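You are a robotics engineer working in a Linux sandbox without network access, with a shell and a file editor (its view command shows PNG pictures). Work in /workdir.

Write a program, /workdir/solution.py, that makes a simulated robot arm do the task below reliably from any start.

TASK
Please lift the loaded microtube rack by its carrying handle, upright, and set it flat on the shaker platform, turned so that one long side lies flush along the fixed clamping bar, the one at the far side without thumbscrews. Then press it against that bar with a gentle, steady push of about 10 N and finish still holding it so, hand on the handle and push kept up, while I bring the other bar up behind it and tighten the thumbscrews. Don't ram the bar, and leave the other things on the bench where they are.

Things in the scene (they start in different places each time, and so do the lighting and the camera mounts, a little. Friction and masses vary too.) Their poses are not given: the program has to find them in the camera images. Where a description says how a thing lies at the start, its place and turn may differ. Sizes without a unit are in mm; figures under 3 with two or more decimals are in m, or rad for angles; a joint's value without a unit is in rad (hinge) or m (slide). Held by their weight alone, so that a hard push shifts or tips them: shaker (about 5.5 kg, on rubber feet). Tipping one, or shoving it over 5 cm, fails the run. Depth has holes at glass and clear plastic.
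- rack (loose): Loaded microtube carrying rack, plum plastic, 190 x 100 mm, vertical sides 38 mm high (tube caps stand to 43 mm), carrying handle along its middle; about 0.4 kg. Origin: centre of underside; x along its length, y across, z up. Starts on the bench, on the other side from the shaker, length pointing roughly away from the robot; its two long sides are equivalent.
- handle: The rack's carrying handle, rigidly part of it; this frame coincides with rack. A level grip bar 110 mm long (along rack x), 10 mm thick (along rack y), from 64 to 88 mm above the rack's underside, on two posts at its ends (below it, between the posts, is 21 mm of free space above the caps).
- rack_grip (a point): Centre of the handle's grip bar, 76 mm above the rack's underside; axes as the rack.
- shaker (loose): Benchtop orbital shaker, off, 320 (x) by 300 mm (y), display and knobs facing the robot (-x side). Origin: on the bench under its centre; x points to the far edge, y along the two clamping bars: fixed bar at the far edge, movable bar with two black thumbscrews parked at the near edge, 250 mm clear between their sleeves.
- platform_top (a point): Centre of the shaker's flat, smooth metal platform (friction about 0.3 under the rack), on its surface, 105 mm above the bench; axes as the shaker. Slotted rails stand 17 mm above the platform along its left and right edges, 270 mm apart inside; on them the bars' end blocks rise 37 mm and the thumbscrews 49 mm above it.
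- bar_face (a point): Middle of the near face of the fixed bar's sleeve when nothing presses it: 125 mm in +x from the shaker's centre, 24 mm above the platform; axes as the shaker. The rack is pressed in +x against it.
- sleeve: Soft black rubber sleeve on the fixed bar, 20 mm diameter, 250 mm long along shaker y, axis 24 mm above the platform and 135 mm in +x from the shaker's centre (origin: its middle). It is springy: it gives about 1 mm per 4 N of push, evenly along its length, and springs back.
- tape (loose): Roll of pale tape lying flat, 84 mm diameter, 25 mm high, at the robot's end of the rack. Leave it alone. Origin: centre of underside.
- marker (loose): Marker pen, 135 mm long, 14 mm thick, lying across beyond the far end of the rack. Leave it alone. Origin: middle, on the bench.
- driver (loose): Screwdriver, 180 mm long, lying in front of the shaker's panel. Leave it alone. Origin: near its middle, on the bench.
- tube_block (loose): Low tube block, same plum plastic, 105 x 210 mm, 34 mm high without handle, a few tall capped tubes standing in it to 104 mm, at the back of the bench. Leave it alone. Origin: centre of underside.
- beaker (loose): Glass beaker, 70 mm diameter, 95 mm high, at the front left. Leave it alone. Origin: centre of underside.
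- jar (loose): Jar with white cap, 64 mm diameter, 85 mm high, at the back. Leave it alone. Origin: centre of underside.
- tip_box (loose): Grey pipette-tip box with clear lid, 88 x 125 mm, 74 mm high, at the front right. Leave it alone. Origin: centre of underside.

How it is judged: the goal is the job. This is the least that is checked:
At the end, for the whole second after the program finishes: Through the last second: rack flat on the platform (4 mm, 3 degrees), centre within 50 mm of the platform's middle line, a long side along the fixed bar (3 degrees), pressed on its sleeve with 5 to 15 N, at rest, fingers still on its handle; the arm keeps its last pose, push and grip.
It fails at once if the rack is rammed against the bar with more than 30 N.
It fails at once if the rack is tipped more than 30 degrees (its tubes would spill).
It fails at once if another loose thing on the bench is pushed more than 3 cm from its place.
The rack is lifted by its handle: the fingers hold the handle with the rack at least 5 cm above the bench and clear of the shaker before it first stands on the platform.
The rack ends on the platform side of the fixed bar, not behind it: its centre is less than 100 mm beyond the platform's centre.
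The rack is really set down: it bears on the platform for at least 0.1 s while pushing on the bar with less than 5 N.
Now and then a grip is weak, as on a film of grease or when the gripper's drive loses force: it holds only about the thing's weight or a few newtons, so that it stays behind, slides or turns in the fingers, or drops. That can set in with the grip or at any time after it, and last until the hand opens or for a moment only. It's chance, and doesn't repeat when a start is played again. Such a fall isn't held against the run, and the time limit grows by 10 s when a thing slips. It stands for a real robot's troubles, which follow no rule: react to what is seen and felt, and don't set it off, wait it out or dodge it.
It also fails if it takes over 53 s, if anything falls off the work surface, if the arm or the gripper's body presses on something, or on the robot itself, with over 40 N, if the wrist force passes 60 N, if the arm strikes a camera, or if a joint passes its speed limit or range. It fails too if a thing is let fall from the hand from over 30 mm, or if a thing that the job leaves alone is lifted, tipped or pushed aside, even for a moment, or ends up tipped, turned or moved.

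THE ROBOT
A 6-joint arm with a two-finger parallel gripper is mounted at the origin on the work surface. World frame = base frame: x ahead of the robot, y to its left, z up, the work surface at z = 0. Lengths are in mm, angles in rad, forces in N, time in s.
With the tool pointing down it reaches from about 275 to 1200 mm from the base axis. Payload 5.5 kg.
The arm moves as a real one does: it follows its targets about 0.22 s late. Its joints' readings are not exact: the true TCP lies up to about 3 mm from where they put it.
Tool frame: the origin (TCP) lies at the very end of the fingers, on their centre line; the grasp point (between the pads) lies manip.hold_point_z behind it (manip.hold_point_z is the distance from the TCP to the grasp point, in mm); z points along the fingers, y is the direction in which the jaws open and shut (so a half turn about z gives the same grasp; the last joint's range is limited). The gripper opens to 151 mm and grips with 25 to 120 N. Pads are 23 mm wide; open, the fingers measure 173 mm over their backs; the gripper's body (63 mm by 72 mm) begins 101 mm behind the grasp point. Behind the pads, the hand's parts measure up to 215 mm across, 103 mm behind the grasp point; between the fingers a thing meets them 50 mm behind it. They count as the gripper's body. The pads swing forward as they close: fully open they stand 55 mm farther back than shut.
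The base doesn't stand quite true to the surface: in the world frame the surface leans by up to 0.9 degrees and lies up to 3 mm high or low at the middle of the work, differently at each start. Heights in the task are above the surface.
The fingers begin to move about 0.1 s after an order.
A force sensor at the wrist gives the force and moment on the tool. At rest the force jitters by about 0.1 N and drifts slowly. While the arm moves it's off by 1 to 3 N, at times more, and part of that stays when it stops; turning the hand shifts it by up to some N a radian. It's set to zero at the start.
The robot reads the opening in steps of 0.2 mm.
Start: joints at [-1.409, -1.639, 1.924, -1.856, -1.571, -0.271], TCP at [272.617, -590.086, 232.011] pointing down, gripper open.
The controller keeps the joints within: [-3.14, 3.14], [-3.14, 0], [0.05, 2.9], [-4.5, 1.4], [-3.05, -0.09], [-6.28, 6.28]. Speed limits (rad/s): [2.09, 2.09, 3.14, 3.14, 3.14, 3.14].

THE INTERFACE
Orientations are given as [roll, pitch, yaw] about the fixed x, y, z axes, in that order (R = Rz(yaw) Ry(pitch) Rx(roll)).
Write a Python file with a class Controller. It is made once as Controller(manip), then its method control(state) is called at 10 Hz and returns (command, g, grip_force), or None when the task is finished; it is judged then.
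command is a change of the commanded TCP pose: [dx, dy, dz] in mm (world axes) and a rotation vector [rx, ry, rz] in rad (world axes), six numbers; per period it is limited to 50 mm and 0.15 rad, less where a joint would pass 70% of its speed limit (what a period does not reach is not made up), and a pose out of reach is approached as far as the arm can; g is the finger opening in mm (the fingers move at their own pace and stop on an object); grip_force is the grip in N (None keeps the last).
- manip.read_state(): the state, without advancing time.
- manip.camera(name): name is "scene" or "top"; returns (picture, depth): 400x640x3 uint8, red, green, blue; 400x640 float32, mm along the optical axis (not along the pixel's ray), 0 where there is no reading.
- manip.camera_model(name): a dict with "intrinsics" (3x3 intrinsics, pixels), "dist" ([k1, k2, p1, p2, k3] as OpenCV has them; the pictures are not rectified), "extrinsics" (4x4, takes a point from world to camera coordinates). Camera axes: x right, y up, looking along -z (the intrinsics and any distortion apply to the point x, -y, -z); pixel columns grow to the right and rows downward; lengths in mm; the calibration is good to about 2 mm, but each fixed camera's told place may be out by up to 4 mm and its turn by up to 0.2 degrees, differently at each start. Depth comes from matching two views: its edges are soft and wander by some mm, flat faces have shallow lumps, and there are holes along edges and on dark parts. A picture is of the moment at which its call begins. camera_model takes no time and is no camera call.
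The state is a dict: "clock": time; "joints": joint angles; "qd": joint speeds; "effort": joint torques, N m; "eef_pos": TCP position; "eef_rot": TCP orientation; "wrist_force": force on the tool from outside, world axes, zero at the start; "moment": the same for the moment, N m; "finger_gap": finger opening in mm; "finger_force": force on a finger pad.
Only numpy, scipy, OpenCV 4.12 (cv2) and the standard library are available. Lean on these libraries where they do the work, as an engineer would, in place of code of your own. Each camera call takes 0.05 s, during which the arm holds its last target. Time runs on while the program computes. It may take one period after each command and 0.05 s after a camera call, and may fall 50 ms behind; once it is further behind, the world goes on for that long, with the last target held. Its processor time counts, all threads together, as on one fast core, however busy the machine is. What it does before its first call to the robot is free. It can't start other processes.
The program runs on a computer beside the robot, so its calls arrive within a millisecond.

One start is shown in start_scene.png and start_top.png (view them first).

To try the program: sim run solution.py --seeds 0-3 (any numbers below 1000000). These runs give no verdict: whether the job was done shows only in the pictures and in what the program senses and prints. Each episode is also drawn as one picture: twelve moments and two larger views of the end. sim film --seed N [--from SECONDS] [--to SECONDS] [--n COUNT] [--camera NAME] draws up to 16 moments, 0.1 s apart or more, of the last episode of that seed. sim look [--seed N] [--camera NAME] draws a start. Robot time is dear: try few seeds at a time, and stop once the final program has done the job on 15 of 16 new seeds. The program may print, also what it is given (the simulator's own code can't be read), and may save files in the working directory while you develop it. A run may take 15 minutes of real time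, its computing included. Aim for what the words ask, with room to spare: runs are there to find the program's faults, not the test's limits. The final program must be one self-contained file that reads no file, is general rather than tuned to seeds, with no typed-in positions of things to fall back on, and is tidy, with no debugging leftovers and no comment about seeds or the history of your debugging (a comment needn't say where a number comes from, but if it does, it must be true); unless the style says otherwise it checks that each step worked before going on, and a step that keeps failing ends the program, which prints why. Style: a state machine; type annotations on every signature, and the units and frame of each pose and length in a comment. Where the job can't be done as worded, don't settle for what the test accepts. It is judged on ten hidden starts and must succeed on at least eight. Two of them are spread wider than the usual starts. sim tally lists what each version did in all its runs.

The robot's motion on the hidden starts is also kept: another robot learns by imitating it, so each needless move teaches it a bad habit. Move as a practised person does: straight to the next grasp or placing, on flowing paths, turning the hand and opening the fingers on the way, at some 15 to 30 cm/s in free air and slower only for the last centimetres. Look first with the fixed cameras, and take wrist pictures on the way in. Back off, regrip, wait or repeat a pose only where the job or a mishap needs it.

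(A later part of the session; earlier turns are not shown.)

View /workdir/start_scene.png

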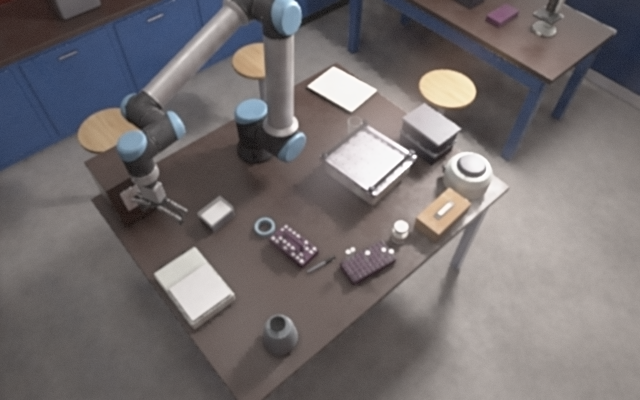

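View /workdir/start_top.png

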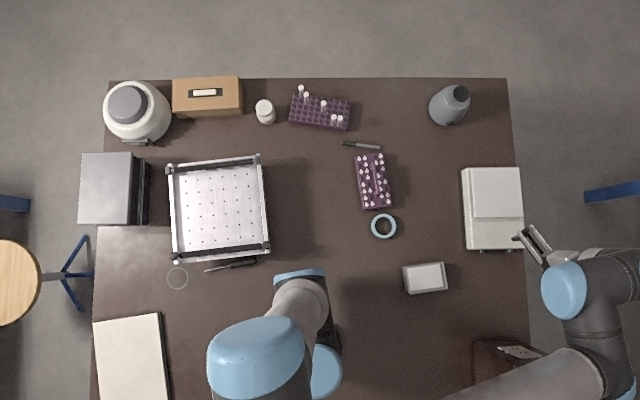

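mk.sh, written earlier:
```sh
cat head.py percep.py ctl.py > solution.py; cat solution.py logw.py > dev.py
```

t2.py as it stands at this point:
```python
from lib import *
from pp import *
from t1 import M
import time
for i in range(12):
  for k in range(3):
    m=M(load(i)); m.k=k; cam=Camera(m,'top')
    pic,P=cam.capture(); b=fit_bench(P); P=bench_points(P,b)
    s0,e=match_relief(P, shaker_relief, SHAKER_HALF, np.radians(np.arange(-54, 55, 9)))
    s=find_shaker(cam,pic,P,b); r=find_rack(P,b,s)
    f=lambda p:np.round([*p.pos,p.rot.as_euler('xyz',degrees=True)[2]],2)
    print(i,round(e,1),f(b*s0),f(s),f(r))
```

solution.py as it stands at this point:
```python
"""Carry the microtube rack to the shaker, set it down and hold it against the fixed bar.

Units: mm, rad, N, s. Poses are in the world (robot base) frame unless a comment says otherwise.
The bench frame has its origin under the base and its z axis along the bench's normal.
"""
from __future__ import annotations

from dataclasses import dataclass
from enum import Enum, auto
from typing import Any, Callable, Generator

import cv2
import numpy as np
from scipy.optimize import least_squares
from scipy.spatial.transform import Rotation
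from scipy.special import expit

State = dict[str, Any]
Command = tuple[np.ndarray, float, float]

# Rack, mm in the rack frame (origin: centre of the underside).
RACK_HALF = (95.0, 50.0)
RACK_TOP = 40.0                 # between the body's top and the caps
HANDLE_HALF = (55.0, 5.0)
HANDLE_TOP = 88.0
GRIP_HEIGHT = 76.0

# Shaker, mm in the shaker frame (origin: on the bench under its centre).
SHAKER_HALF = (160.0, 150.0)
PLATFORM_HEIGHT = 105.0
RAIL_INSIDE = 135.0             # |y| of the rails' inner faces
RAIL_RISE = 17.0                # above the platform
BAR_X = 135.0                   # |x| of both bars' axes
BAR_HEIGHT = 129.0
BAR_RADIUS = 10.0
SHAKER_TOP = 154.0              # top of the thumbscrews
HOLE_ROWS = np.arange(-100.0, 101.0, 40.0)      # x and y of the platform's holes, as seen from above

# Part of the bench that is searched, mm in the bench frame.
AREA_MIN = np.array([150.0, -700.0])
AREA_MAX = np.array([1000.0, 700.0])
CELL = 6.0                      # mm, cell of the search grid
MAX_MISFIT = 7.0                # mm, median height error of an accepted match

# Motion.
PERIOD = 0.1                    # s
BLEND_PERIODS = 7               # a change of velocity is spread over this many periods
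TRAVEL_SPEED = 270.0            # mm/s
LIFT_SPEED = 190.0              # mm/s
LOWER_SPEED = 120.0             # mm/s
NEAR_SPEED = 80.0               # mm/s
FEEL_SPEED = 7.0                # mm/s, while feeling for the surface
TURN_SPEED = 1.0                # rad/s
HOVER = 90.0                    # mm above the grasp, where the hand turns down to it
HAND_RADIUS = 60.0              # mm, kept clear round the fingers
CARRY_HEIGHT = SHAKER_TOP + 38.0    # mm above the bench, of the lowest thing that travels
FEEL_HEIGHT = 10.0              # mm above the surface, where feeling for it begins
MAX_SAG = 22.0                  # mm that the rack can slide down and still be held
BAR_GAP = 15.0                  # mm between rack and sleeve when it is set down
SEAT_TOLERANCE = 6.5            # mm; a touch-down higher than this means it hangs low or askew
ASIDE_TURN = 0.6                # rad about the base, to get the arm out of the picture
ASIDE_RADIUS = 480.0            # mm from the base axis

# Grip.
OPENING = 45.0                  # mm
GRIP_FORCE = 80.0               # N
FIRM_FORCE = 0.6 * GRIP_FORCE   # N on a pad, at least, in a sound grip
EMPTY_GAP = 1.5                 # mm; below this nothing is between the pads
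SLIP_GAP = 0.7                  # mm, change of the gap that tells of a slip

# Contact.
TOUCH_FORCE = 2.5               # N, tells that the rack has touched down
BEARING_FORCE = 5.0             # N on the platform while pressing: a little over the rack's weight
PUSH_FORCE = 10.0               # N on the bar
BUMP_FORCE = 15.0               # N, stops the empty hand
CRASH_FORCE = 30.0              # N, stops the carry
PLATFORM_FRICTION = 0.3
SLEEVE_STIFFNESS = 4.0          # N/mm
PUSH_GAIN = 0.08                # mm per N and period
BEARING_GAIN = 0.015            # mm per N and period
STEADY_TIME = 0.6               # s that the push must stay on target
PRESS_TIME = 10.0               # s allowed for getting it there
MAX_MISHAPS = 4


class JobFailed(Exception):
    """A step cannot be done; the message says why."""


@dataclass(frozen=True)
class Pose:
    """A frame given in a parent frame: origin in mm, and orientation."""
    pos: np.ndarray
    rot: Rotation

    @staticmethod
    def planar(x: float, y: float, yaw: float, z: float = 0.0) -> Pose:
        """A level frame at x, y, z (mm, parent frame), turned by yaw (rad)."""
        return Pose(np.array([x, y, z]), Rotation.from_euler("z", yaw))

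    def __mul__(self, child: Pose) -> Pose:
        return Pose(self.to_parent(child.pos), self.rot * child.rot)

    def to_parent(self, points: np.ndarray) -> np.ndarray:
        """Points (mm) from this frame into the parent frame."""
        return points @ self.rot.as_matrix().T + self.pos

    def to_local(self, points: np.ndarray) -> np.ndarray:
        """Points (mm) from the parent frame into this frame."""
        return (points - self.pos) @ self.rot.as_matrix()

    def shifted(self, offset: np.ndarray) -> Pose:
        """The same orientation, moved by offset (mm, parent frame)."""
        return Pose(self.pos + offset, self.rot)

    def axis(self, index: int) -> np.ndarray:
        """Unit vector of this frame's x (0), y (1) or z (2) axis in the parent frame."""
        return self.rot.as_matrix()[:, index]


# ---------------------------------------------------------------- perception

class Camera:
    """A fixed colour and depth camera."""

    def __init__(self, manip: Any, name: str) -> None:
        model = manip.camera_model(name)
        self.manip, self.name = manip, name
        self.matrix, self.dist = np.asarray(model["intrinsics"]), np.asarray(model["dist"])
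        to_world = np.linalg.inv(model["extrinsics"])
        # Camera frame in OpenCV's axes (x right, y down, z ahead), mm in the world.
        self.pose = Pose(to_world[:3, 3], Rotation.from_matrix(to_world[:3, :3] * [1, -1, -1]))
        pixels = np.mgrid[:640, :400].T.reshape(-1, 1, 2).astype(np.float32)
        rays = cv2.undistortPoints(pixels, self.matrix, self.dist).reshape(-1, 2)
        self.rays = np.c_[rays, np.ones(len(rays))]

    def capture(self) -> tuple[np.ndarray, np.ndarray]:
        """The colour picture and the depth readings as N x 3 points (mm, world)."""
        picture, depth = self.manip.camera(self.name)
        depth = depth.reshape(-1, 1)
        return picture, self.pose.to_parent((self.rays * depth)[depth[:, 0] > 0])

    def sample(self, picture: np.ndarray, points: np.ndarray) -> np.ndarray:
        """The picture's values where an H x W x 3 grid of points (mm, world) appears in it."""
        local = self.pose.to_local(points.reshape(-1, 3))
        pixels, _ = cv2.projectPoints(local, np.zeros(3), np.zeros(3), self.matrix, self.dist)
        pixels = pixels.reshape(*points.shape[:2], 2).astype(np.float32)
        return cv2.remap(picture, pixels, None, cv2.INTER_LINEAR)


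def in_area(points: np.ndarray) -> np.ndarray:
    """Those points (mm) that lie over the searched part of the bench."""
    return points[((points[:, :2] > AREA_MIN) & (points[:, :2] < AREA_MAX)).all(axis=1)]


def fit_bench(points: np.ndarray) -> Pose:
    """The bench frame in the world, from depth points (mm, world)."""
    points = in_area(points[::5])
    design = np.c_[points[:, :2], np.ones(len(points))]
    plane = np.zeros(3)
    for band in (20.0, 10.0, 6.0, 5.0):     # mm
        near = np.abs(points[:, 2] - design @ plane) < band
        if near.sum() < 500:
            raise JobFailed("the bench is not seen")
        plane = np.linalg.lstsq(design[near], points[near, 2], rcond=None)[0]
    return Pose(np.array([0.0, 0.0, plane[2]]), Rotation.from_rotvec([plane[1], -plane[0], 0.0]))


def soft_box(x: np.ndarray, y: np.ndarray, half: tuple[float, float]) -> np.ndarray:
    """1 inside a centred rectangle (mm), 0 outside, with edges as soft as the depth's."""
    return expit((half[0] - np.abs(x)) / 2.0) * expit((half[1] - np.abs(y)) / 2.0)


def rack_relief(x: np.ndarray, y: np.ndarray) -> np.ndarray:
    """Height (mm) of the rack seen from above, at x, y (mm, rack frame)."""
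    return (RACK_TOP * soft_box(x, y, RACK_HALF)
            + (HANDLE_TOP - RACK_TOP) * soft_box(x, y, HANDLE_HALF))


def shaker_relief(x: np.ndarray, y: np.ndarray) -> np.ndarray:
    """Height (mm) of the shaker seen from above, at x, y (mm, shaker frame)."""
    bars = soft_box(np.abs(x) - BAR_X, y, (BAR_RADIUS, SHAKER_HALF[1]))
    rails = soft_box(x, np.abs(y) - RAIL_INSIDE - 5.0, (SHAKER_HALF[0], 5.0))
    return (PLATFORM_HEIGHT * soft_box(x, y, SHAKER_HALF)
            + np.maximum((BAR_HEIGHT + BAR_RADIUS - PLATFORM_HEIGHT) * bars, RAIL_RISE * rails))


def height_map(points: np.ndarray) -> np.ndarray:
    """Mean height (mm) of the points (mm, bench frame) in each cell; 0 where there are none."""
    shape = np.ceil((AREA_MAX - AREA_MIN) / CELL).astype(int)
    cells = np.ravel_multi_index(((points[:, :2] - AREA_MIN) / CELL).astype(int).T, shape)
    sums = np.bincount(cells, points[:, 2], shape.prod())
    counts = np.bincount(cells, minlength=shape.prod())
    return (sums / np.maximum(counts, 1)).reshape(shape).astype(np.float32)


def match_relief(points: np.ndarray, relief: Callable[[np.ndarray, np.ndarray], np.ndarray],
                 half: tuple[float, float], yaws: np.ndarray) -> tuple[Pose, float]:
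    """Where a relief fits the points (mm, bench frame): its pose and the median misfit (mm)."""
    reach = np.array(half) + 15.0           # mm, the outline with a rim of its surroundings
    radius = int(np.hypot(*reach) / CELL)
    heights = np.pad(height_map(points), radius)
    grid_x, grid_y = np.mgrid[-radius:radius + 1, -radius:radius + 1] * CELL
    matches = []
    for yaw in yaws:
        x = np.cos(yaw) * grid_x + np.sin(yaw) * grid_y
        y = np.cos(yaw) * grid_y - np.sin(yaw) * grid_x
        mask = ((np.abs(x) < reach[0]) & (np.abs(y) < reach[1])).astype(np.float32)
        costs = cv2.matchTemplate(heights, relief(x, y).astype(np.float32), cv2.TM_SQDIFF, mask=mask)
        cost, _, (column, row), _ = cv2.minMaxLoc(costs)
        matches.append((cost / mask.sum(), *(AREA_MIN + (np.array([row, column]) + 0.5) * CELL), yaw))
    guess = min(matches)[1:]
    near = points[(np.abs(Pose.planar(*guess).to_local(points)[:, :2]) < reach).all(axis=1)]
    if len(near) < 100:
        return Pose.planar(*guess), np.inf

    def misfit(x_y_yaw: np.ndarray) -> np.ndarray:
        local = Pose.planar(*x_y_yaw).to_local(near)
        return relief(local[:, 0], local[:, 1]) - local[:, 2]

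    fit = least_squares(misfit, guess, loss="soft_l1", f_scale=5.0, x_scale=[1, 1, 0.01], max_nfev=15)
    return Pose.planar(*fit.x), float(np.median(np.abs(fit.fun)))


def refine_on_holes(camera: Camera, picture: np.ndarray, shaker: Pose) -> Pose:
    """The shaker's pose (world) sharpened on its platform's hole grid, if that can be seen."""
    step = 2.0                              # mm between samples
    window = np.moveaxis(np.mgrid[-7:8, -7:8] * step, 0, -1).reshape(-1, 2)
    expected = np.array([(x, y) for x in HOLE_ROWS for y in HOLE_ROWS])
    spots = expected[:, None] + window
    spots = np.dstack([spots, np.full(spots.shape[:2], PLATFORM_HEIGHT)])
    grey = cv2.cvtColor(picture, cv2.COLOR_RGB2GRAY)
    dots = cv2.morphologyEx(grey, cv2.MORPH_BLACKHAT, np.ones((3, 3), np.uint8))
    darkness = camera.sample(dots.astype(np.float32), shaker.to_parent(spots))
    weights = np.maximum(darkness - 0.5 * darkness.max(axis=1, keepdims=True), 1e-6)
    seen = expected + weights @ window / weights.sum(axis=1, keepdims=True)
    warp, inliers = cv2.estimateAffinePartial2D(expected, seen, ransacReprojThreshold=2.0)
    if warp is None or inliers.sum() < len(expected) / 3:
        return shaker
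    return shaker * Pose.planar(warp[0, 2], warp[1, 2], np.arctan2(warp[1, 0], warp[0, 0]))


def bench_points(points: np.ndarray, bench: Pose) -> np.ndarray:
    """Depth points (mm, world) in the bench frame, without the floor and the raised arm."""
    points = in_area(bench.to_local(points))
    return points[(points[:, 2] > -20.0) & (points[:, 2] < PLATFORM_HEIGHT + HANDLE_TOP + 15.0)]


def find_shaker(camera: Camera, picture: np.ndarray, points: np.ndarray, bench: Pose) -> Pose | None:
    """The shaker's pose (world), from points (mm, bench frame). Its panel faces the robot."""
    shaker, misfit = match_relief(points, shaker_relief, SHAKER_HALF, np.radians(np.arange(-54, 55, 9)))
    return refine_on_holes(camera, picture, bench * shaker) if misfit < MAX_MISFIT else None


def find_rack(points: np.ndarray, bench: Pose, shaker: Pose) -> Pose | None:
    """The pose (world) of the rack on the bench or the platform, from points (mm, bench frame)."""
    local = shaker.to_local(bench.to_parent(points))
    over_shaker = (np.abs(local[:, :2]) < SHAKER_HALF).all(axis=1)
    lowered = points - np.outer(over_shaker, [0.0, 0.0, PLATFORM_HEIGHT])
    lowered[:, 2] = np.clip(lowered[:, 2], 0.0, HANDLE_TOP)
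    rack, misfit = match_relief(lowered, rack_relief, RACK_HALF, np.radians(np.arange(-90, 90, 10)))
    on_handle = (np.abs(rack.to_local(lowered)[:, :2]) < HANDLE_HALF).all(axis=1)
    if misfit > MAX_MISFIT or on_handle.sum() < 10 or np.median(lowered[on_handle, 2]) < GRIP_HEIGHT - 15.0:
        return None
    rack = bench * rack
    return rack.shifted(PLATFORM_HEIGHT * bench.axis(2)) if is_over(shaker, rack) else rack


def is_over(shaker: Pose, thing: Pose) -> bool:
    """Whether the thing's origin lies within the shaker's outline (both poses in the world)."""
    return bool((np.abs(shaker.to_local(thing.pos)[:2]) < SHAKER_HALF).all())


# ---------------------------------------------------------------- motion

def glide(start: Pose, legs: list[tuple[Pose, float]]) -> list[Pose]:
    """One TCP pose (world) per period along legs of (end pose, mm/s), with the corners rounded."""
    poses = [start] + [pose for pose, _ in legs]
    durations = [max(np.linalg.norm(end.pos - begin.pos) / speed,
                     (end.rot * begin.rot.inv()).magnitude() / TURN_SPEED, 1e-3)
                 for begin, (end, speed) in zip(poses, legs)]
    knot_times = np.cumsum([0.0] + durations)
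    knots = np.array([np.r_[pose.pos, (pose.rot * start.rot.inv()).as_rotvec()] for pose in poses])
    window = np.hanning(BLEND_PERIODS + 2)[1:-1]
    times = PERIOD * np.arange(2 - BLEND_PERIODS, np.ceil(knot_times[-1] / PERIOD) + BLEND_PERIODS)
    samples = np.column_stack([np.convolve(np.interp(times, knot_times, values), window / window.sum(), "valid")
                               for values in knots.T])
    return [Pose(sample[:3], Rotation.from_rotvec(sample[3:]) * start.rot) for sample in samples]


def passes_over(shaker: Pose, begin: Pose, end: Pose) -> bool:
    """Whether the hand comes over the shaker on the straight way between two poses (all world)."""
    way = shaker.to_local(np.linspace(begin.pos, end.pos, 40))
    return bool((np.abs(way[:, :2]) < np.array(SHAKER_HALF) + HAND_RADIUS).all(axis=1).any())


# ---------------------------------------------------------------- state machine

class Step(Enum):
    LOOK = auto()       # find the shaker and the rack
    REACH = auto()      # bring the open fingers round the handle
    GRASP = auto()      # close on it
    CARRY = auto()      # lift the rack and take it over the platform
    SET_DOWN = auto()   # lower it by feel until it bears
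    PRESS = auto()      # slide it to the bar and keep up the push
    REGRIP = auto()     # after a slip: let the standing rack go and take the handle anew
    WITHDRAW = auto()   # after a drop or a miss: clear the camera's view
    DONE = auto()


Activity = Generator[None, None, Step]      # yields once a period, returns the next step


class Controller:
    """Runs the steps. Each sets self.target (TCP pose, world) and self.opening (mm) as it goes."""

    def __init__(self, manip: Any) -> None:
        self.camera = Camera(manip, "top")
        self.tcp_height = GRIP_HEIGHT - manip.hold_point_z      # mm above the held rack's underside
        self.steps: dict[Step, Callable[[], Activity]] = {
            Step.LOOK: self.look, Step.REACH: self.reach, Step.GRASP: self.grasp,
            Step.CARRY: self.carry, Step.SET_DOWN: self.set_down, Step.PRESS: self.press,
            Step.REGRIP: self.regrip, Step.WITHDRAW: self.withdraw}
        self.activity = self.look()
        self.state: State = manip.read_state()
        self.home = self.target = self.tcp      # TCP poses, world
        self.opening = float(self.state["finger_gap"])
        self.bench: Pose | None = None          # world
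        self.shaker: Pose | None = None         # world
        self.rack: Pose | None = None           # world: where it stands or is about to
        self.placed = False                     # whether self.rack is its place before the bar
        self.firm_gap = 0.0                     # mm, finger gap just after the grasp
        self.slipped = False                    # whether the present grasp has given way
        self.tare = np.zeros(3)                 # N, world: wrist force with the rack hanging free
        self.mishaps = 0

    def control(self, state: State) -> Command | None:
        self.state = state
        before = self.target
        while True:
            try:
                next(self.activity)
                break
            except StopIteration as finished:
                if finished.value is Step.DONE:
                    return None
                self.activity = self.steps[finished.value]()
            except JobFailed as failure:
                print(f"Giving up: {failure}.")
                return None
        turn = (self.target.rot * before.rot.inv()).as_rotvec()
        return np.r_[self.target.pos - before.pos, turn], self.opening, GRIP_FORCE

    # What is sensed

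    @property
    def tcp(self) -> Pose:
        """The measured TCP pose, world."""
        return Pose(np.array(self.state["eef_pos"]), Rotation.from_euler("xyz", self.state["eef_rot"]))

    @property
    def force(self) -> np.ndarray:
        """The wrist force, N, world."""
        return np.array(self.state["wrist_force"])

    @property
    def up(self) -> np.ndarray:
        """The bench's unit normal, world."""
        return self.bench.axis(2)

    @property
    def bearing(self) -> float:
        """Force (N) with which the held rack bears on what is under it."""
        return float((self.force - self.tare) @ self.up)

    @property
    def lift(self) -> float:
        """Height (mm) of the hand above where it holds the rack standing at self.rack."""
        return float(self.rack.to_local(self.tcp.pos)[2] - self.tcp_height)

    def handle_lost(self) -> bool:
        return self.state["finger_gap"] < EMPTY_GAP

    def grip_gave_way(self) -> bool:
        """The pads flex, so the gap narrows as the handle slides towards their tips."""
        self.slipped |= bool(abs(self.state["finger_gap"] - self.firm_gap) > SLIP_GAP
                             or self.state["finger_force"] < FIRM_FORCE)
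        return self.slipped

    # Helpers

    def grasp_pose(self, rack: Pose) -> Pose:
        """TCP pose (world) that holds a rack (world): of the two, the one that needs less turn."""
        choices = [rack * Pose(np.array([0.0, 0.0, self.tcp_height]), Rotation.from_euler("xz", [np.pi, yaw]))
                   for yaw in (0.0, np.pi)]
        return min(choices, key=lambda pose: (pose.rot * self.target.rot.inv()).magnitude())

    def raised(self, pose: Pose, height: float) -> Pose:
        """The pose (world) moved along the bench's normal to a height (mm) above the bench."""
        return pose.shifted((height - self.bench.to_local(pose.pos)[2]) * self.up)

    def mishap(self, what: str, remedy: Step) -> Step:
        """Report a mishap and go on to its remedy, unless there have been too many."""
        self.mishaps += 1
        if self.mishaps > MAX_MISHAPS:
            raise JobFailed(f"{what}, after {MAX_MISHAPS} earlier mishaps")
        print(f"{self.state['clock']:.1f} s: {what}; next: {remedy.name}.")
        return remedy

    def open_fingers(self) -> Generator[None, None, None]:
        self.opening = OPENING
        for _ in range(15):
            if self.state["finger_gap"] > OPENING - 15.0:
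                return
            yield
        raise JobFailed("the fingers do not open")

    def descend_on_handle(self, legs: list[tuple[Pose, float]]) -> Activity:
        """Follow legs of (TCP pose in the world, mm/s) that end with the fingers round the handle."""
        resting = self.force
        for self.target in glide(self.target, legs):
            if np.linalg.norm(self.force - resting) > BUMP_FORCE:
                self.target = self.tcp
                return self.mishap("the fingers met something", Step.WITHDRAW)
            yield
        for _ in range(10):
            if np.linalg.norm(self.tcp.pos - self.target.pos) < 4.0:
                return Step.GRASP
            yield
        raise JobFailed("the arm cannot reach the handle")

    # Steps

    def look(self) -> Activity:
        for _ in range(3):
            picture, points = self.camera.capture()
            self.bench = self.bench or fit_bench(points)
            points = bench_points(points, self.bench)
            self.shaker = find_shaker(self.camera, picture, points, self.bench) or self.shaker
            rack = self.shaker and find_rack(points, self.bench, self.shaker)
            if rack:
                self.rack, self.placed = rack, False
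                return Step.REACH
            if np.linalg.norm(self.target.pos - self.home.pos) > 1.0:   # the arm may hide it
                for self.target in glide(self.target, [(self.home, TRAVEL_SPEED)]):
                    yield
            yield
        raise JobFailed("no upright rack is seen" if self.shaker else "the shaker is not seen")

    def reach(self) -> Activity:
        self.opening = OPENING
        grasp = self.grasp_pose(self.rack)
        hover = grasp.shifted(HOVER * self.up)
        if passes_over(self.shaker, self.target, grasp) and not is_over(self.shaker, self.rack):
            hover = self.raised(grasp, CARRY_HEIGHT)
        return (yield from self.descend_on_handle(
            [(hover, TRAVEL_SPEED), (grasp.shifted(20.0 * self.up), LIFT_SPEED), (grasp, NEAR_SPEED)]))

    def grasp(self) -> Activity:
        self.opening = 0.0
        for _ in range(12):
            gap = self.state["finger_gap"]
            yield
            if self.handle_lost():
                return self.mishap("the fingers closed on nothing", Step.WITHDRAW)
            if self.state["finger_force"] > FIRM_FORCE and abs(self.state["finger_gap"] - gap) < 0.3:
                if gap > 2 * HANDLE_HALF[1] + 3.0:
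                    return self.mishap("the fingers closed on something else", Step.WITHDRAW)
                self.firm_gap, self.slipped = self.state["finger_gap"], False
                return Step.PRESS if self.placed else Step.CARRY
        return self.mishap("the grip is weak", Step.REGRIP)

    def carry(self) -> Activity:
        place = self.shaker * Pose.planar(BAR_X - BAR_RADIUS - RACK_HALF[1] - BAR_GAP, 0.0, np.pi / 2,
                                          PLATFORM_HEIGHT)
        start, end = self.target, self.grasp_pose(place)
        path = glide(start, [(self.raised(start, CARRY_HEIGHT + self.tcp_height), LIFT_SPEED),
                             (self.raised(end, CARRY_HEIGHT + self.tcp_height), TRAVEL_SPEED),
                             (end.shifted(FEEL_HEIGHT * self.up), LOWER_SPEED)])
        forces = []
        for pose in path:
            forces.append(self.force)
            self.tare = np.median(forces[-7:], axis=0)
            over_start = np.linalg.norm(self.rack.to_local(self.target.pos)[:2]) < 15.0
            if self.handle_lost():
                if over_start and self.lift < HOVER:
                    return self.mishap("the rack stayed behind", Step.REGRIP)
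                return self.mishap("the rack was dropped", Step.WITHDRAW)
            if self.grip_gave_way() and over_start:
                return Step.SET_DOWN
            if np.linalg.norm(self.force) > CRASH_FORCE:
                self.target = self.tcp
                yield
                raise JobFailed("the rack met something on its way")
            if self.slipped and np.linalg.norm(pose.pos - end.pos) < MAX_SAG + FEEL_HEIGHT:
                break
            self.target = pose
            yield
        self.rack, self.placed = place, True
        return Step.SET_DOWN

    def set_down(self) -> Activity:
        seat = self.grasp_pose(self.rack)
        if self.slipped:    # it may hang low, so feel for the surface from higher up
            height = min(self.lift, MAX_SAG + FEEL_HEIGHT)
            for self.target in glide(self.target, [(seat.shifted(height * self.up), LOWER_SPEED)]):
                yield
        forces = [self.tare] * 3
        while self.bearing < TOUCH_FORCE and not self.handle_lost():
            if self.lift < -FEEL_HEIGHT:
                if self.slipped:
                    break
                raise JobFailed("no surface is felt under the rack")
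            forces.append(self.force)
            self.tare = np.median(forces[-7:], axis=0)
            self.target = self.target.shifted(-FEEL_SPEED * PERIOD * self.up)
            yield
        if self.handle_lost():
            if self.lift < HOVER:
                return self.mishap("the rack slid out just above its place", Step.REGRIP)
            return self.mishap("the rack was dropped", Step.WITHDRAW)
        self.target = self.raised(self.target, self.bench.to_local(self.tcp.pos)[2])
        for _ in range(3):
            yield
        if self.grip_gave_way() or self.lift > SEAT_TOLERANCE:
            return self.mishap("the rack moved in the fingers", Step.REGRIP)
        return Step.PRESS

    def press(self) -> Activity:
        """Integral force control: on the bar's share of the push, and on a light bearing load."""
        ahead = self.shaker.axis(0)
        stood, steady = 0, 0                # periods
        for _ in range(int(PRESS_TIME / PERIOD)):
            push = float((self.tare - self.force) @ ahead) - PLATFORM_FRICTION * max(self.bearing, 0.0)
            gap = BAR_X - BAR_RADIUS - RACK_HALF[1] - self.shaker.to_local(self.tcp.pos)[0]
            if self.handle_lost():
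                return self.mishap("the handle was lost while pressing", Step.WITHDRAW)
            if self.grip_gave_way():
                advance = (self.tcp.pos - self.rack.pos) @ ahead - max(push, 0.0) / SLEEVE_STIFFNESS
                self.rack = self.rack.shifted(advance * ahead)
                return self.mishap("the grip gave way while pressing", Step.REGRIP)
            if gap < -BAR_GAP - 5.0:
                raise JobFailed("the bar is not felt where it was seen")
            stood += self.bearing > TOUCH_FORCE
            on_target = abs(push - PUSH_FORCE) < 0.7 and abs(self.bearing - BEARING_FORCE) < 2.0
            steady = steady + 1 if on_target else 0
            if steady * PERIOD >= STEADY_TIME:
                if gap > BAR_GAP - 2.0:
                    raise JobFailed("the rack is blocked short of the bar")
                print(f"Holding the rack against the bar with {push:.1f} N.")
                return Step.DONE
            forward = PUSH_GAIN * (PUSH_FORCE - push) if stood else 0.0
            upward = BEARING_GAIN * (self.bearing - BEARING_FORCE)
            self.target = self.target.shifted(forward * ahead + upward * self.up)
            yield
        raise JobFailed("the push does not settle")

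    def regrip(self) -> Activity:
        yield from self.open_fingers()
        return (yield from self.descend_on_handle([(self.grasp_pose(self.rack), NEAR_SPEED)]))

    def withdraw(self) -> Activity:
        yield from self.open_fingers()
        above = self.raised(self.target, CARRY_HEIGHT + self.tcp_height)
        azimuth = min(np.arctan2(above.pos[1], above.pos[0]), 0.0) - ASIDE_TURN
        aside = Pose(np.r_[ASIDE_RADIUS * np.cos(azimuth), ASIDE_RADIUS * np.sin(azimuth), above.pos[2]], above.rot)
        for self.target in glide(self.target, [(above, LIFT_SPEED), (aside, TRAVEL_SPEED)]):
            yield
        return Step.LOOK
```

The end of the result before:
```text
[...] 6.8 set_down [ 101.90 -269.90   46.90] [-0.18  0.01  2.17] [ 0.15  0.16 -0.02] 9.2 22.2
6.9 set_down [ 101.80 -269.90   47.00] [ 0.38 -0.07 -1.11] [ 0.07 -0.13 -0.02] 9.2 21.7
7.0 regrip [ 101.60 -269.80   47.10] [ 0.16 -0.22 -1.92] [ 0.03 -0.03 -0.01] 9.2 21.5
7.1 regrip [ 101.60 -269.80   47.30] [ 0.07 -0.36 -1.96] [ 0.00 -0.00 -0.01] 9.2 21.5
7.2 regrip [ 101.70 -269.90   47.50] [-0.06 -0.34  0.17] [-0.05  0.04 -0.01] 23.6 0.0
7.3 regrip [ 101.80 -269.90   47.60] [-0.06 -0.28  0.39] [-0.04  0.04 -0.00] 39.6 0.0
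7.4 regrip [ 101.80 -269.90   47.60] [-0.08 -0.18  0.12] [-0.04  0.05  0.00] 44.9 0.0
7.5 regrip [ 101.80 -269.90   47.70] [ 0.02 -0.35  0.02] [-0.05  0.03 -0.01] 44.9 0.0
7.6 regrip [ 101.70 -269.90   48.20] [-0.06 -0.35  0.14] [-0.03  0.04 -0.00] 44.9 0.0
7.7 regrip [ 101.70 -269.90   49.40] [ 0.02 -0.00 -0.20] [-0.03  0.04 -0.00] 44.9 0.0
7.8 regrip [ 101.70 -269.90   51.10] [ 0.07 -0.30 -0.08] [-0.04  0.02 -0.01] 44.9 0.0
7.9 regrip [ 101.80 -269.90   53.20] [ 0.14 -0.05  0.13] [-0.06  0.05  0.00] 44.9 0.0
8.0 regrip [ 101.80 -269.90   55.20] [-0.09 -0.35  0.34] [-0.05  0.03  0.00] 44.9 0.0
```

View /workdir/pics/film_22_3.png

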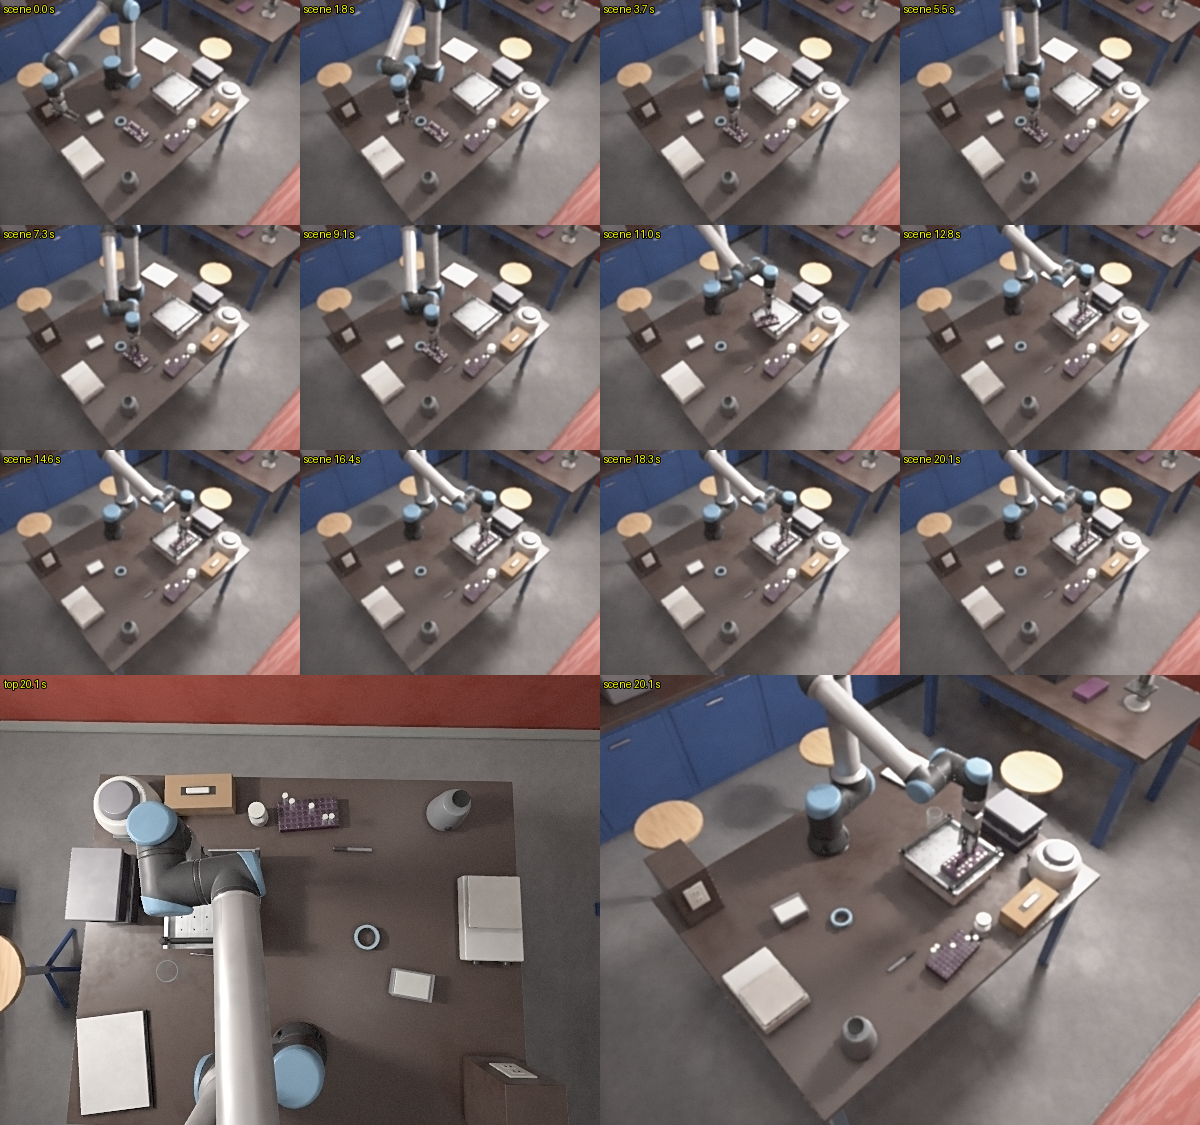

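```bash
cd /workdir; cat > exp.py <<'E'

_D=Controller
class Controller(_D):
    def press(s):
        r=yield from super().press()
        if r is not Step.DONE: return r
        R=s.shaker.rot.as_matrix(); base=s.target
        print('joint defl deg',np.degrees((s.tcp.rot*base.rot.inv()).as_rotvec()@R).round(2), (s.shaker.to_local(s.tcp.pos)-s.shaker.to_local(base.pos)).round(2))
        c=base.pos-(s.tcp_height-24)*s.up
        def go(ax,deg):
            q=Rotation.from_rotvec(R[:,ax]*np.radians(deg)); s.target=Pose(c+q.apply(base.pos-c),q*base.rot)
            for i in range(6): yield
            print(ax,deg,((s.force-s.tare)@R).round(1),(s.state['moment']@R).round(2))
        for d in (.3,.6,.9,.3,-.3,-.6,-.9,-.3,0): yield from go(2,d)
        for d in (-.3,-.6,-.9,-1.2,-1.5,-1.8,-2.1,-2.4): yield from go(1,d)
        return r
E
cat dev.py exp.py > p3.py; sim run p3.py --seeds 0-1 | grep -v drawn
```

```text
seed 0: ran (26.45 s, 0.2 s of it while the program computed)
  peaks (forces smoothed over 0.04 s; joint_speed as a share of its limit): {'wrist_N': 15.7, 'joint_speed': 0.45}
  printed:
    Holding the rack against the bar with 9.8 N.
    joint defl deg [ 0.03  0.15 -0.01] [-1.33  0.24 -0.82]
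    2 0.3 [-11.3   0.3   5.9] [ 0.22  4.54 -0.35]
    2 0.6 [-11.2   0.4   5.9] [ 0.18  4.48 -0.56]
    2 0.9 [-11.1   0.4   5.6] [ 0.14  4.41 -0.71]
    2 0.3 [-11.4   0.4   6.2] [ 0.23  4.65 -0.31]
    2 -0.3 [-11.7   0.8   6.2] [0.32 4.68 0.07]
    2 -0.6 [-11.6   0.8   6.2] [0.36 4.69 0.26]
    2 -0.9 [-11.4   0.8   6.2] [0.4  4.68 0.45]
    2 -0.3 [-11.2   0.6   6. ] [0.31 4.55 0.03]
    2 0 [-11.2   0.7   6. ] [ 0.26  4.53 -0.18]
    1 -0.3 [-10.5  -0.3   4.2] [-0.1   4.37 -0.16]
    1 -0.6 [-10.1  -0.6   2.6] [-0.23  4.19 -0.17]
    1 -0.9 [-9.4 -0.9  1. ] [-0.37  4.03 -0.16]
    1 -1.2 [-8.5 -1.3 -0.7] [-0.51  3.85 -0.19]
    1 -1.5 [-7.7 -1.7 -1.7] [-0.59  3.66 -0.19]
    1 -1.8 [-6.3 -1.9 -1.9] [-0.59  3.39 -0.21]
    1 -2.1 [-5.9 -1.6 -0.7] [-0.41  3.4  -0.2 ]
    1 -2.4 [-6.6 -1.   1.2] [-0.23  3.67 -0.2 ]
    logs/1799220699.503.pkl tcp [ 75.2   0.2 166. ] F [-6.6 -1.   1.2] M [-0.23  3.67 -0.2 ] gap 6.336 6.528
seed 1: ran (26.45 s, 0.2 s of it while the program computed)
  peaks (forces smoothed over 0.04 s; joint_speed as a share of its limit): {'wrist_N': 19.15, 'joint_speed': 0.42}
  printed:
    Holding the rack against the bar with 9.7 N.
    joint defl deg [ 0.03  0.16 -0.  ] [-1.36  0.33 -0.84]
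    2 0.3 [-11.6   2.2   5.9] [ 0.79  4.71 -0.55]
    2 0.6 [-11.6   2.1   5.9] [ 0.67  4.69 -0.72]
    2 0.9 [-11.9   1.7   6.1] [ 0.53  4.74 -0.86]
    2 0.3 [-11.6   2.3   5.9] [ 0.76  4.68 -0.53]
    2 -0.3 [-11.4   2.6   6. ] [ 0.84  4.63 -0.15]
    2 -0.6 [-11.4   2.4   6. ] [0.89 4.62 0.03]
    2 -0.9 [-11.3   2.3   5.9] [0.95 4.6  0.22]
    2 -0.3 [-11.7   2.1   6.1] [ 0.82  4.72 -0.2 ]
    2 0 [-11.6   2.    6.1] [ 0.79  4.72 -0.39]
    1 -0.3 [-11.    1.3   4.5] [ 0.54  4.51 -0.34]
    1 -0.6 [-10.3   1.4   3. ] [ 0.47  4.35 -0.36]
    1 -0.9 [-9.8  1.2  1.6] [ 0.41  4.23 -0.35]
    1 -1.2 [-9.3  1.   0.1] [ 0.31  4.08 -0.36]
    1 -1.5 [-8.7  0.9 -1.2] [ 0.27  3.94 -0.34]
    1 -1.8 [-7.5  1.1 -1.5] [ 0.28  3.74 -0.35]
    1 -2.1 [-7.4  1.2 -0.4] [ 0.37  3.81 -0.37]
    1 -2.4 [-7.9  1.2  1.4] [ 0.43  4.08 -0.35]
    logs/1799220699.544.pkl tcp [ 82.    0.3 164.3] F [-7.9  1.2  1.4] M [ 0.43  4.08 -0.35] gap 4.992 4.992
2 run
```

```bash
cd /workdir; python3 - <<'E'
def sub(s,a,b):
    assert s.count(a)==1,a
    return s.replace(a,b)
def between(s,a,b,new):
    i=s.index(a); j=s.index(b,i); return s[:i]+new+s[j:]
h=open('head.py').read()
h=sub(h,"Any, Callable, Generator","Any, Callable, Generator, Iterator")
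h=sub(h,"GRIP_HEIGHT = 76.0\n","GRIP_HEIGHT = 76.0\nRACK_WEIGHT = 4.0               # N, nominal\n")
h=sub(h,"FEEL_SPEED = 7.0 ","FEEL_SPEED = 7.0 ")
h=sub(h,"TOUCH_FORCE = 2.5","TOUCH_FORCE = 2.0")
h=sub(h,"EMPTY_GAP = 1.5","EMPTY_GAP = 1.0")
h=sub(h,"GRIP_FORCE = 80.0               # N\n","GRIP_FORCE = 80.0               # N\nTIGHT_FORCE = 120.0             # N, once a slip is felt\n")
h=sub(h,"STEADY_TIME","YAW_GAIN = 0.006                # rad per N m and period\nFLEX = 0.0022                   # rad per N: how far a push tilts the rack in the hand\nSTEADY_TIME")
h=sub(h,"ASIDE_TURN","STAY_HEIGHT = 60.0              # mm; lost with the hand lower than this, the rack is still in place\nASIDE_TURN")
h=sub(h,'''    def axis(self''','''    def turned(self, turn: np.ndarray, pivot: np.ndarray) -> Pose:
        """Rotated by a rotation vector (rad) about a pivot (mm), both in the parent frame."""
        rotation = Rotation.from_rotvec(turn)
        return Pose(pivot + rotation.apply(self.pos - pivot), rotation * self.rot)

    def axis(self''')
h=between(h,"def fit_bench","def soft_box",'''def fit_plane(points: np.ndarray) -> Pose:
    """A frame in the plane that most points (mm) lie in, with its origin on their z axis."""
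    design = np.c_[points[:, :2], np.ones(len(points))]
    plane = np.linalg.lstsq(design, points[:, 2], rcond=None)[0]
    for band in (20.0, 10.0, 6.0, 5.0):     # mm
        near = np.abs(points[:, 2] - design @ plane) < band
        plane = np.linalg.lstsq(design[near], points[near, 2], rcond=None)[0]
    slope = max(np.hypot(plane[0], plane[1]), 1e-9)
    tilt = np.arctan(slope) / slope * np.array([plane[1], -plane[0], 0.0])
    return Pose(np.array([0.0, 0.0, plane[2]]), Rotation.from_rotvec(tilt))


def fit_bench(points: np.ndarray) -> Pose:
    """The bench frame in the world, from depth points (mm, world)."""
    points = in_area(points[::5])
    points = points[np.abs(points[:, 2]) < 20.0]
    if len(points) < 500:
        raise JobFailed("the bench is not seen")
    return fit_plane(points)


''')
open('head.py','w').write(h)

p=open('percep.py').read()
p=between(p,"def height_map","def match_relief",'''def grid_cells(points: np.ndarray) -> np.ndarray:
    """Flat index in the search grid of each point (mm, within the searched area)."""
    return np.ravel_multi_index(((points[:, :2] - AREA_MIN) / CELL).astype(int).T, GRID_SHAPE)


def height_map(points: np.ndarray) -> np.ndarray:
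    """Mean height (mm) of the points in each cell of the search grid; 0 where there are none."""
    cells = grid_cells(points)
    sums = np.bincount(cells, points[:, 2], GRID_SHAPE.prod())
    counts = np.bincount(cells, minlength=GRID_SHAPE.prod())
    return (sums / np.maximum(counts, 1)).reshape(GRID_SHAPE).astype(np.float32)


''')
p=sub(p,'"""Where a relief fits the points (mm, bench frame): its pose and the median misfit (mm)."""','"""Where a relief best fits the points (mm): its pose in their frame and the median misfit (mm)."""')
p=sub(p,"PLATFORM_HEIGHT + HANDLE_TOP + 15.0","SHAKER_TOP + HANDLE_TOP")
p=between(p,"def find_rack","def is_over",'''def rack_supports(camera: Camera, picture: np.ndarray, points: np.ndarray, bench: Pose) -> Iterator[Pose]:
    """Planes (bench frame) the rack may stand on: bench, platform, or aslant on something."""
    yield Pose.planar(0.0, 0.0, 0.0)
    yield Pose.planar(0.0, 0.0, 0.0, PLATFORM_HEIGHT)
    pixels = np.resize(bench.to_parent(points), (len(points) // 500 + 1, 500, 3))
    red, green, blue = camera.sample(picture, pixels).reshape(-1, 3)[:len(points)].T.astype(float)
    plum = points[(np.minimum(red, blue) > 1.13 * green) & (points[:, 2] > 15.0)]
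    filled = cv2.dilate((height_map(plum) > 0).astype(np.uint8), np.ones((3, 3), np.uint8))
    blobs = cv2.connectedComponents(filled)[1].ravel()[grid_cells(plum)]
    for blob in np.flatnonzero(np.bincount(blobs) > 300):
        plane = fit_plane(plum[blobs == blob]) * Pose.planar(0.0, 0.0, 0.0, -RACK_TOP)
        if plane.rot.magnitude() < MAX_TILT:
            yield plane


def find_rack(camera: Camera, picture: np.ndarray, points: np.ndarray, bench: Pose) -> Pose | None:
    """The pose (world) of the rack with its handle up, from points (mm, bench frame)."""
    for support in rack_supports(camera, picture, points, bench):
        local = in_area(support.to_local(points))
        local[:, 2] = np.clip(local[:, 2], 0.0, HANDLE_TOP)
        rack, misfit = match_relief(local, rack_relief, RACK_HALF, np.radians(np.arange(-90, 90, 10)))
        handle = local[(np.abs(rack.to_local(local)[:, :2]) < HANDLE_HALF).all(axis=1), 2]
        if misfit < MAX_MISFIT and len(handle) > 10 and np.median(handle) > GRIP_HEIGHT - 15.0:
            return bench * support * rack
    return None


''')
open('percep.py','w').write(p)
h=open('head.py').read()
h=sub(h,"MAX_MISFIT = 7.0 ","GRID_SHAPE = np.ceil((AREA_MAX - AREA_MIN) / CELL).astype(int)\nMAX_TILT = np.radians(30.0)     # of a rack that is still worth picking up\nMAX_MISFIT = 6.0 ")
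open('head.py','w').write(h)

c=open('ctl.py').read()
c=sub(c,"self.opening, GRIP_FORCE","self.opening, TIGHT_FORCE if self.slipped else GRIP_FORCE")
c=sub(c,"find_rack(points, self.bench, self.shaker)","find_rack(self.camera, picture, points, self.bench)")
c=sub(c,'''    def open_fingers(self) -> Generator[None, None, None]:
        self.opening = OPENING
''','''    def after_loss(self) -> Step:
        """The remedy for a lost handle: take it again where it stands, or look where it fell."""
        if self.over_rack() and self.lift < STAY_HEIGHT:
            return self.mishap("the handle slid out of the fingers", Step.REGRIP)
        return self.mishap("the rack was dropped", Step.WITHDRAW)

    def open_fingers(self) -> Generator[None, None, None]:
        self.opening, self.slipped = OPENING, False
''')
c=sub(c,'''    def handle_lost(self)''','''    def over_rack(self) -> bool:
        """Whether the hand is being kept straight above self.rack."""
        return bool(np.linalg.norm(self.bench.rot.inv().apply(self.target.pos - self.grasp_pose(self.rack).pos)[:2]) < 10.0)

    def handle_lost(self)''').replace("return bool(np.linalg.norm(self.bench.rot.inv().apply(self.target.pos - self.grasp_pose(self.rack).pos)[:2]) < 10.0)","offset = self.target.pos - self.grasp_pose(self.rack).pos\n        return bool(np.linalg.norm(np.cross(offset, self.up)) < 10.0)")
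c=between(c,"    def reach(self)","    def regrip",'''    def reach(self) -> Activity:
        self.opening = OPENING
        grasp, normal = self.grasp_pose(self.rack), self.rack.axis(2)
        hover = grasp.shifted(HOVER * normal)
        if passes_over(self.shaker, self.target, grasp) and not is_over(self.shaker, self.rack):
            hover = self.raised(hover, CARRY_HEIGHT)
        return (yield from self.descend_on_handle(
            [(hover, TRAVEL_SPEED), (grasp.shifted(20.0 * normal), LIFT_SPEED), (grasp, NEAR_SPEED)]))

    def grasp(self) -> Activity:
        self.opening = 0.0
        self.tare = self.force - RACK_WEIGHT * self.up
        for _ in range(12):
            gap = self.state["finger_gap"]
            yield
            if self.handle_lost():
                return self.mishap("the fingers closed on nothing", Step.WITHDRAW)
            if self.state["finger_force"] > FIRM_FORCE and abs(self.state["finger_gap"] - gap) < 0.3:
                if gap > 2 * HANDLE_HALF[1] + 3.0:
                    return self.mishap("the fingers closed on something else", Step.WITHDRAW)
                self.firm_gap = self.state["finger_gap"]
                return Step.PRESS if self.placed else Step.CARRY
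        return self.mishap("the grip is weak", Step.REGRIP)

    def carry(self) -> Activity:
        place = self.shaker * Pose.planar(FLUSH_X - BAR_GAP, 0.0, np.pi / 2, PLATFORM_HEIGHT)
        start, end = self.target, self.grasp_pose(place)
        path = glide(start, [(self.raised(start, CARRY_HEIGHT + self.tcp_height), LIFT_SPEED),
                             (self.raised(end, CARRY_HEIGHT + self.tcp_height), TRAVEL_SPEED),
                             (end.shifted(FEEL_HEIGHT * self.up), LOWER_SPEED)])
        forces = []
        for pose in path:
            forces.append(self.force)
            if self.handle_lost():
                return self.after_loss()
            if self.grip_gave_way() and self.over_rack():
                return Step.RESEAT
            if np.linalg.norm(self.force - self.tare) > CRASH_FORCE:
                self.target = self.tcp
                yield
                raise JobFailed("the rack met something on its way")
            if self.slipped and np.linalg.norm(pose.pos - end.pos) < SAG_HEIGHT:
                break
            self.target = pose
            yield
        self.rack, self.placed = place, True
        if self.slipped:
            return Step.RESEAT
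        self.tare = np.median(forces[-7:], axis=0)
        return Step.SET_DOWN

    def set_down(self) -> Activity:
        forces, touching = [self.tare] * 3, 0       # N, world; periods
        while touching < 3:
            if self.grip_gave_way():
                return Step.RESEAT
            if self.lift < -FEEL_HEIGHT:
                raise JobFailed("the platform is not felt under the rack")
            touching = touching + 1 if self.bearing > TOUCH_FORCE else 0
            if touching == 0:
                forces.append(self.force)
                self.tare = np.median(forces[-7:], axis=0)
                self.target = self.target.shifted(-FEEL_SPEED * PERIOD * self.up)
            elif touching == 1:
                self.stop_lowering()
            yield
        if self.lift > SEAT_TOLERANCE:
            return self.mishap("the rack hangs low or askew", Step.REGRIP)
        return Step.PRESS

    def press(self) -> Activity:
        """Integral control of the push on the bar, the load on the platform and the twist."""
        ahead, along = self.shaker.axis(0), self.shaker.axis(1)
        free_moment = np.array(self.state["moment"])        # N m, world
        sliding, lean, steady = False, 0.0, 0               # lean in rad, steady in periods
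        for _ in range(int(PRESS_TIME / PERIOD)):
            thrust = float((self.tare - self.force) @ ahead)
            push = thrust - PLATFORM_FRICTION * max(self.bearing, 0.0)
            twist = float((self.state["moment"] - free_moment) @ self.up)
            gap = FLUSH_X - self.shaker.to_local(self.tcp.pos)[0]       # mm, rack to sleeve as seen
            if self.handle_lost():
                return self.mishap("the handle was lost while pressing", Step.WITHDRAW)
            if self.grip_gave_way():
                advance = (self.tcp.pos - self.rack.pos) @ ahead - max(push, 0.0) / SLEEVE_STIFFNESS
                self.rack = self.rack.shifted(advance * ahead)
                return self.mishap("the grip gave way while pressing", Step.REGRIP)
            if gap < -BAR_GAP - 5.0:
                raise JobFailed("the bar is not felt where it was seen")

            seated = abs(self.bearing - BEARING_FORCE) < 2.5
            on_target = seated and abs(push - PUSH_FORCE) < 0.7 and abs(twist) < MAX_TWIST
            steady = steady + 1 if on_target else 0
            if steady * PERIOD >= STEADY_TIME:
                if gap > BAR_GAP - 2.0:
                    raise JobFailed("the rack is blocked short of the bar")
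                print(f"Holding the rack against the bar with {push:.1f} N.")
                return Step.DONE

            sliding = sliding or seated
            shift = BEARING_GAIN * (self.bearing - BEARING_FORCE) * self.up
            turn = np.zeros(3)
            if sliding:
                shift += PUSH_GAIN * (PUSH_FORCE - push) * ahead
                more_lean = 0.5 * (FLEX * np.clip(thrust, 0.0, 1.5 * PUSH_FORCE) - lean)
                lean += more_lean
                turn -= more_lean * along
            if push > 0.3 * PUSH_FORCE:
                turn += YAW_GAIN * twist * self.up
            underside = self.target.pos - self.tcp_height * self.up
            self.target = self.target.turned(turn, underside).shifted(shift)
            yield
        raise JobFailed("the push does not settle")

    def reseat(self) -> Activity:
        if self.lift > SAG_HEIGHT:
            above = self.grasp_pose(self.rack).shifted(SAG_HEIGHT * self.up)
            for pose in glide(self.target, [(above, LOWER_SPEED)]):
                if self.handle_lost():
                    return self.after_loss()
                self.target = pose
                yield
        self.stop_lowering()
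        while self.lift > 1.5 and self.bearing < RACK_WEIGHT + TOUCH_FORCE:
            if self.handle_lost():
                return self.after_loss()
            self.target = self.target.shifted(-FEEL_SPEED * PERIOD * self.up)
            yield
        self.stop_lowering()
        return self.mishap("the grip gave way", Step.REGRIP)

''')
c=sub(c,'''    def mishap(self''','''    def stop_lowering(self) -> None:
        """Take the target back to the height that the lagging arm has reached."""
        self.target = self.raised(self.target, self.bench.to_local(self.tcp.pos)[2])

    def mishap(self''')
c=sub(c,"    REGRIP = auto()     # after a slip: let","    RESEAT = auto()     # after a slip: put the sagging rack down at the nearer end of its way\n    REGRIP = auto()     # let")
c=sub(c,"Step.REGRIP: self.regrip","Step.RESEAT: self.reseat, Step.REGRIP: self.regrip")
open('ctl.py','w').write(c)
h=open('head.py').read()
h=sub(h,"MAX_SAG = 22.0                  # mm that the rack can slide down and still be held","SAG_HEIGHT = 30.0               # mm, the same for a rack that has slid down in the fingers")
h=sub(h,"SHAKER_TOP = 154.0 ","FLUSH_X = BAR_X - BAR_RADIUS - RACK_HALF[1]     # x of the rack's centre when it touches the sleeve\nSHAKER_TOP = 154.0 ")
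h=sub(h,"BUMP_FORCE =","MAX_TWIST = 0.3                 # N m about the upright; more means one end pushes harder\nBUMP_FORCE =")
open('head.py','w').write(h)
E
sed -i "s/        return r$/        return r/" logw.py
cat >> logw.py <<'E'
    def press(s):
        print('press at',round(s.state['clock'],1),'lift',round(s.lift,1))
        return (yield from super().press())
E
sh mk.sh; cp solution.py pp.py; sed -i 's/find_rack(P,b,s)/find_rack(cam,pic,P,b)/; s/range(3)/range(1)/' t2.py; python3 t2.py;  sim run dev.py --seeds 8-15 | grep -v drawn
```

```text
0 2.5 [ 484.64 -155.38   -3.32  -11.32] [ 483.35 -154.93   -3.31  -11.19] [ 5.8025e+02  2.2443e+02  2.9000e-01 -6.2000e-01]
1 2.9 [491.27 282.41  -3.95   2.45] [490.75 279.52  -3.96   1.88] [ 542.31 -205.8    -4.15    6.53]
2 2.9 [ 486.18 -177.7     1.32  -10.01] [ 485.01 -176.17    1.33   -9.82] [ 4.8149e+02  1.5557e+02  4.6000e-01 -1.1780e+01]
3 2.8 [479.62 136.44   5.73   9.8 ] [477.69 136.23   5.76  10.3 ] [ 588.57 -139.65    3.42    5.53]
4 2.9 [ 453.68 -343.3    -1.04   -9.68] [ 454.38 -338.41   -0.99   -9.48] [572.   328.27   6.6  -12.98]
5 2.8 [552.81  96.3    0.71  -4.52] [550.71  96.05   0.71  -5.02] [ 625.74 -263.22   -4.15  -29.57]
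6 2.8 [ 444.9  -221.54   -1.74   -2.34] [ 444.86 -221.35   -1.74   -2.77] [457.45 174.82  -2.12   3.1 ]
7 2.7 [477.04 175.31   1.76  -5.65] [476.19 173.19   1.73  -6.25] [ 546.4  -107.5    -0.77   27.49]
8 2.7 [ 572.29 -139.93    2.13    6.08] [ 569.33 -138.23    2.14    6.43] [675.24 118.11   1.6  -23.76]
9 2.9 [ 461.77 -327.8    -3.42  -10.87] [ 460.98 -325.38   -3.44  -10.82] [461.4  264.17  -6.57   4.85]
10 3.0 [554.47 262.01   3.36   5.69] [551.66 258.38   3.41   6.22] [ 634.04 -340.06    5.78   29.35]
11 2.7 [ 553.42 -269.73    3.28   -8.48] [ 551.2  -266.58    3.33   -8.26] [592.13 146.6    6.22  -8.37]
seed 8: ran (15.87 s, 0.22 s of it while the program computed)
  peaks (forces smoothed over 0.04 s; joint_speed as a share of its limit): {'wrist_N': 14.37, 'joint_speed': 0.25}
  printed:
    press at 10.2 lift 2.0
    Holding the rack against the bar with 9.8 N.
    logs/1799220851.184.pkl tcp [ 80.1   0.4 165.1] F [-11.4   1.8   5.6] M [ 0.69  4.99 -0.01] gap 4.992 4.992
seed 9: ran (14.74 s, 0.19 s of it while the program computed)
  peaks (forces smoothed over 0.04 s; joint_speed as a share of its limit): {'wrist_N': 13.41, 'joint_speed': 0.42}
  printed:
    press at 9.7 lift 1.9
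    Holding the rack against the bar with 9.7 N.
    logs/1799220851.315.pkl tcp [ 75.1   0.4 165. ] F [-11.5   2.5   6. ] M [ 1.22  5.02 -0.03] gap 4.800000000000001 4.800000000000001
seed 10: ran (16.37 s, 0.22 s of it while the program computed)
  peaks (forces smoothed over 0.04 s; joint_speed as a share of its limit): {'wrist_N': 15.8, 'joint_speed': 0.45}
  printed:
    press at 10.8 lift 2.5
    Holding the rack against the bar with 9.7 N.
    logs/1799220851.008.pkl tcp [8.090e+01 1.000e-01 1.656e+02] F [-11.4  -0.2   5.7] M [-0.07  4.98  0.01] gap 4.992 4.992
seed 11: ran (17.87 s, 0.23 s of it while the program computed)
  peaks (forces smoothed over 0.04 s; joint_speed as a share of its limit): {'wrist_N': 15.87, 'joint_speed': 0.36}
  printed:
    press at 11.9 lift 0.8
    Holding the rack against the bar with 9.6 N.
    logs/1799220851.086.pkl tcp [ 83.1   0.3 164. ] F [-11.3   0.7   5.5] M [0.46 4.79 0.05] gap 6.144 6.336
seed 12: ran (14.94 s, 0.19 s of it while the program computed)
  peaks (forces smoothed over 0.04 s; joint_speed as a share of its limit): {'wrist_N': 13.25, 'joint_speed': 0.28}
  printed:
    press at 9.5 lift -0.7
    Holding the rack against the bar with 9.7 N.
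    logs/1799220865.642.pkl tcp [7.870e+01 1.000e-01 1.624e+02] F [-11.5   1.4   6.1] M [0.54 5.11 0.01] gap 5.952 6.144
seed 13: ran (23.16 s, 0.21 s of it while the program computed)
  peaks (forces smoothed over 0.04 s; joint_speed as a share of its limit): {'wrist_N': 14.36, 'joint_speed': 0.47}
  printed:
    10.7 s: the grip gave way; next: REGRIP.
    press at 17.9 lift 1.4
    Holding the rack against the bar with 9.8 N.
    logs/1799220866.555.pkl tcp [ 77.1   0.4 164.4] F [-11.5   4.7   5.8] M [ 1.77  5.24 -0.02] gap 6.720000000000001 6.720000000000001
seed 14: ran (15.68 s, 0.23 s of it while the program computed)
  peaks (forces smoothed over 0.04 s; joint_speed as a share of its limit): {'wrist_N': 21.08, 'joint_speed': 0.27}
  printed:
    press at 9.6 lift 1.2
    Holding the rack against the bar with 9.6 N.
    logs/1799220867.488.pkl tcp [ 81.9   0.5 164.3] F [-11.3   4.8   5.6] M [1.89 4.9  0.01] gap 5.760000000000001 5.952
seed 15: ran (17.07 s, 0.23 s of it while the program computed)
  peaks (forces smoothed over 0.04 s; joint_speed as a share of its limit): {'wrist_N': 14.85, 'joint_speed': 0.32}
  printed:
    press at 11.2 lift 1.9
    Holding the rack against the bar with 9.8 N.
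    logs/1799220867.655.pkl tcp [ 82.9   0.3 165. ] F [-11.6   1.6   5.7] M [0.64 5.04 0.02] gap 4.6080000000000005 4.6080000000000005
8 run
```

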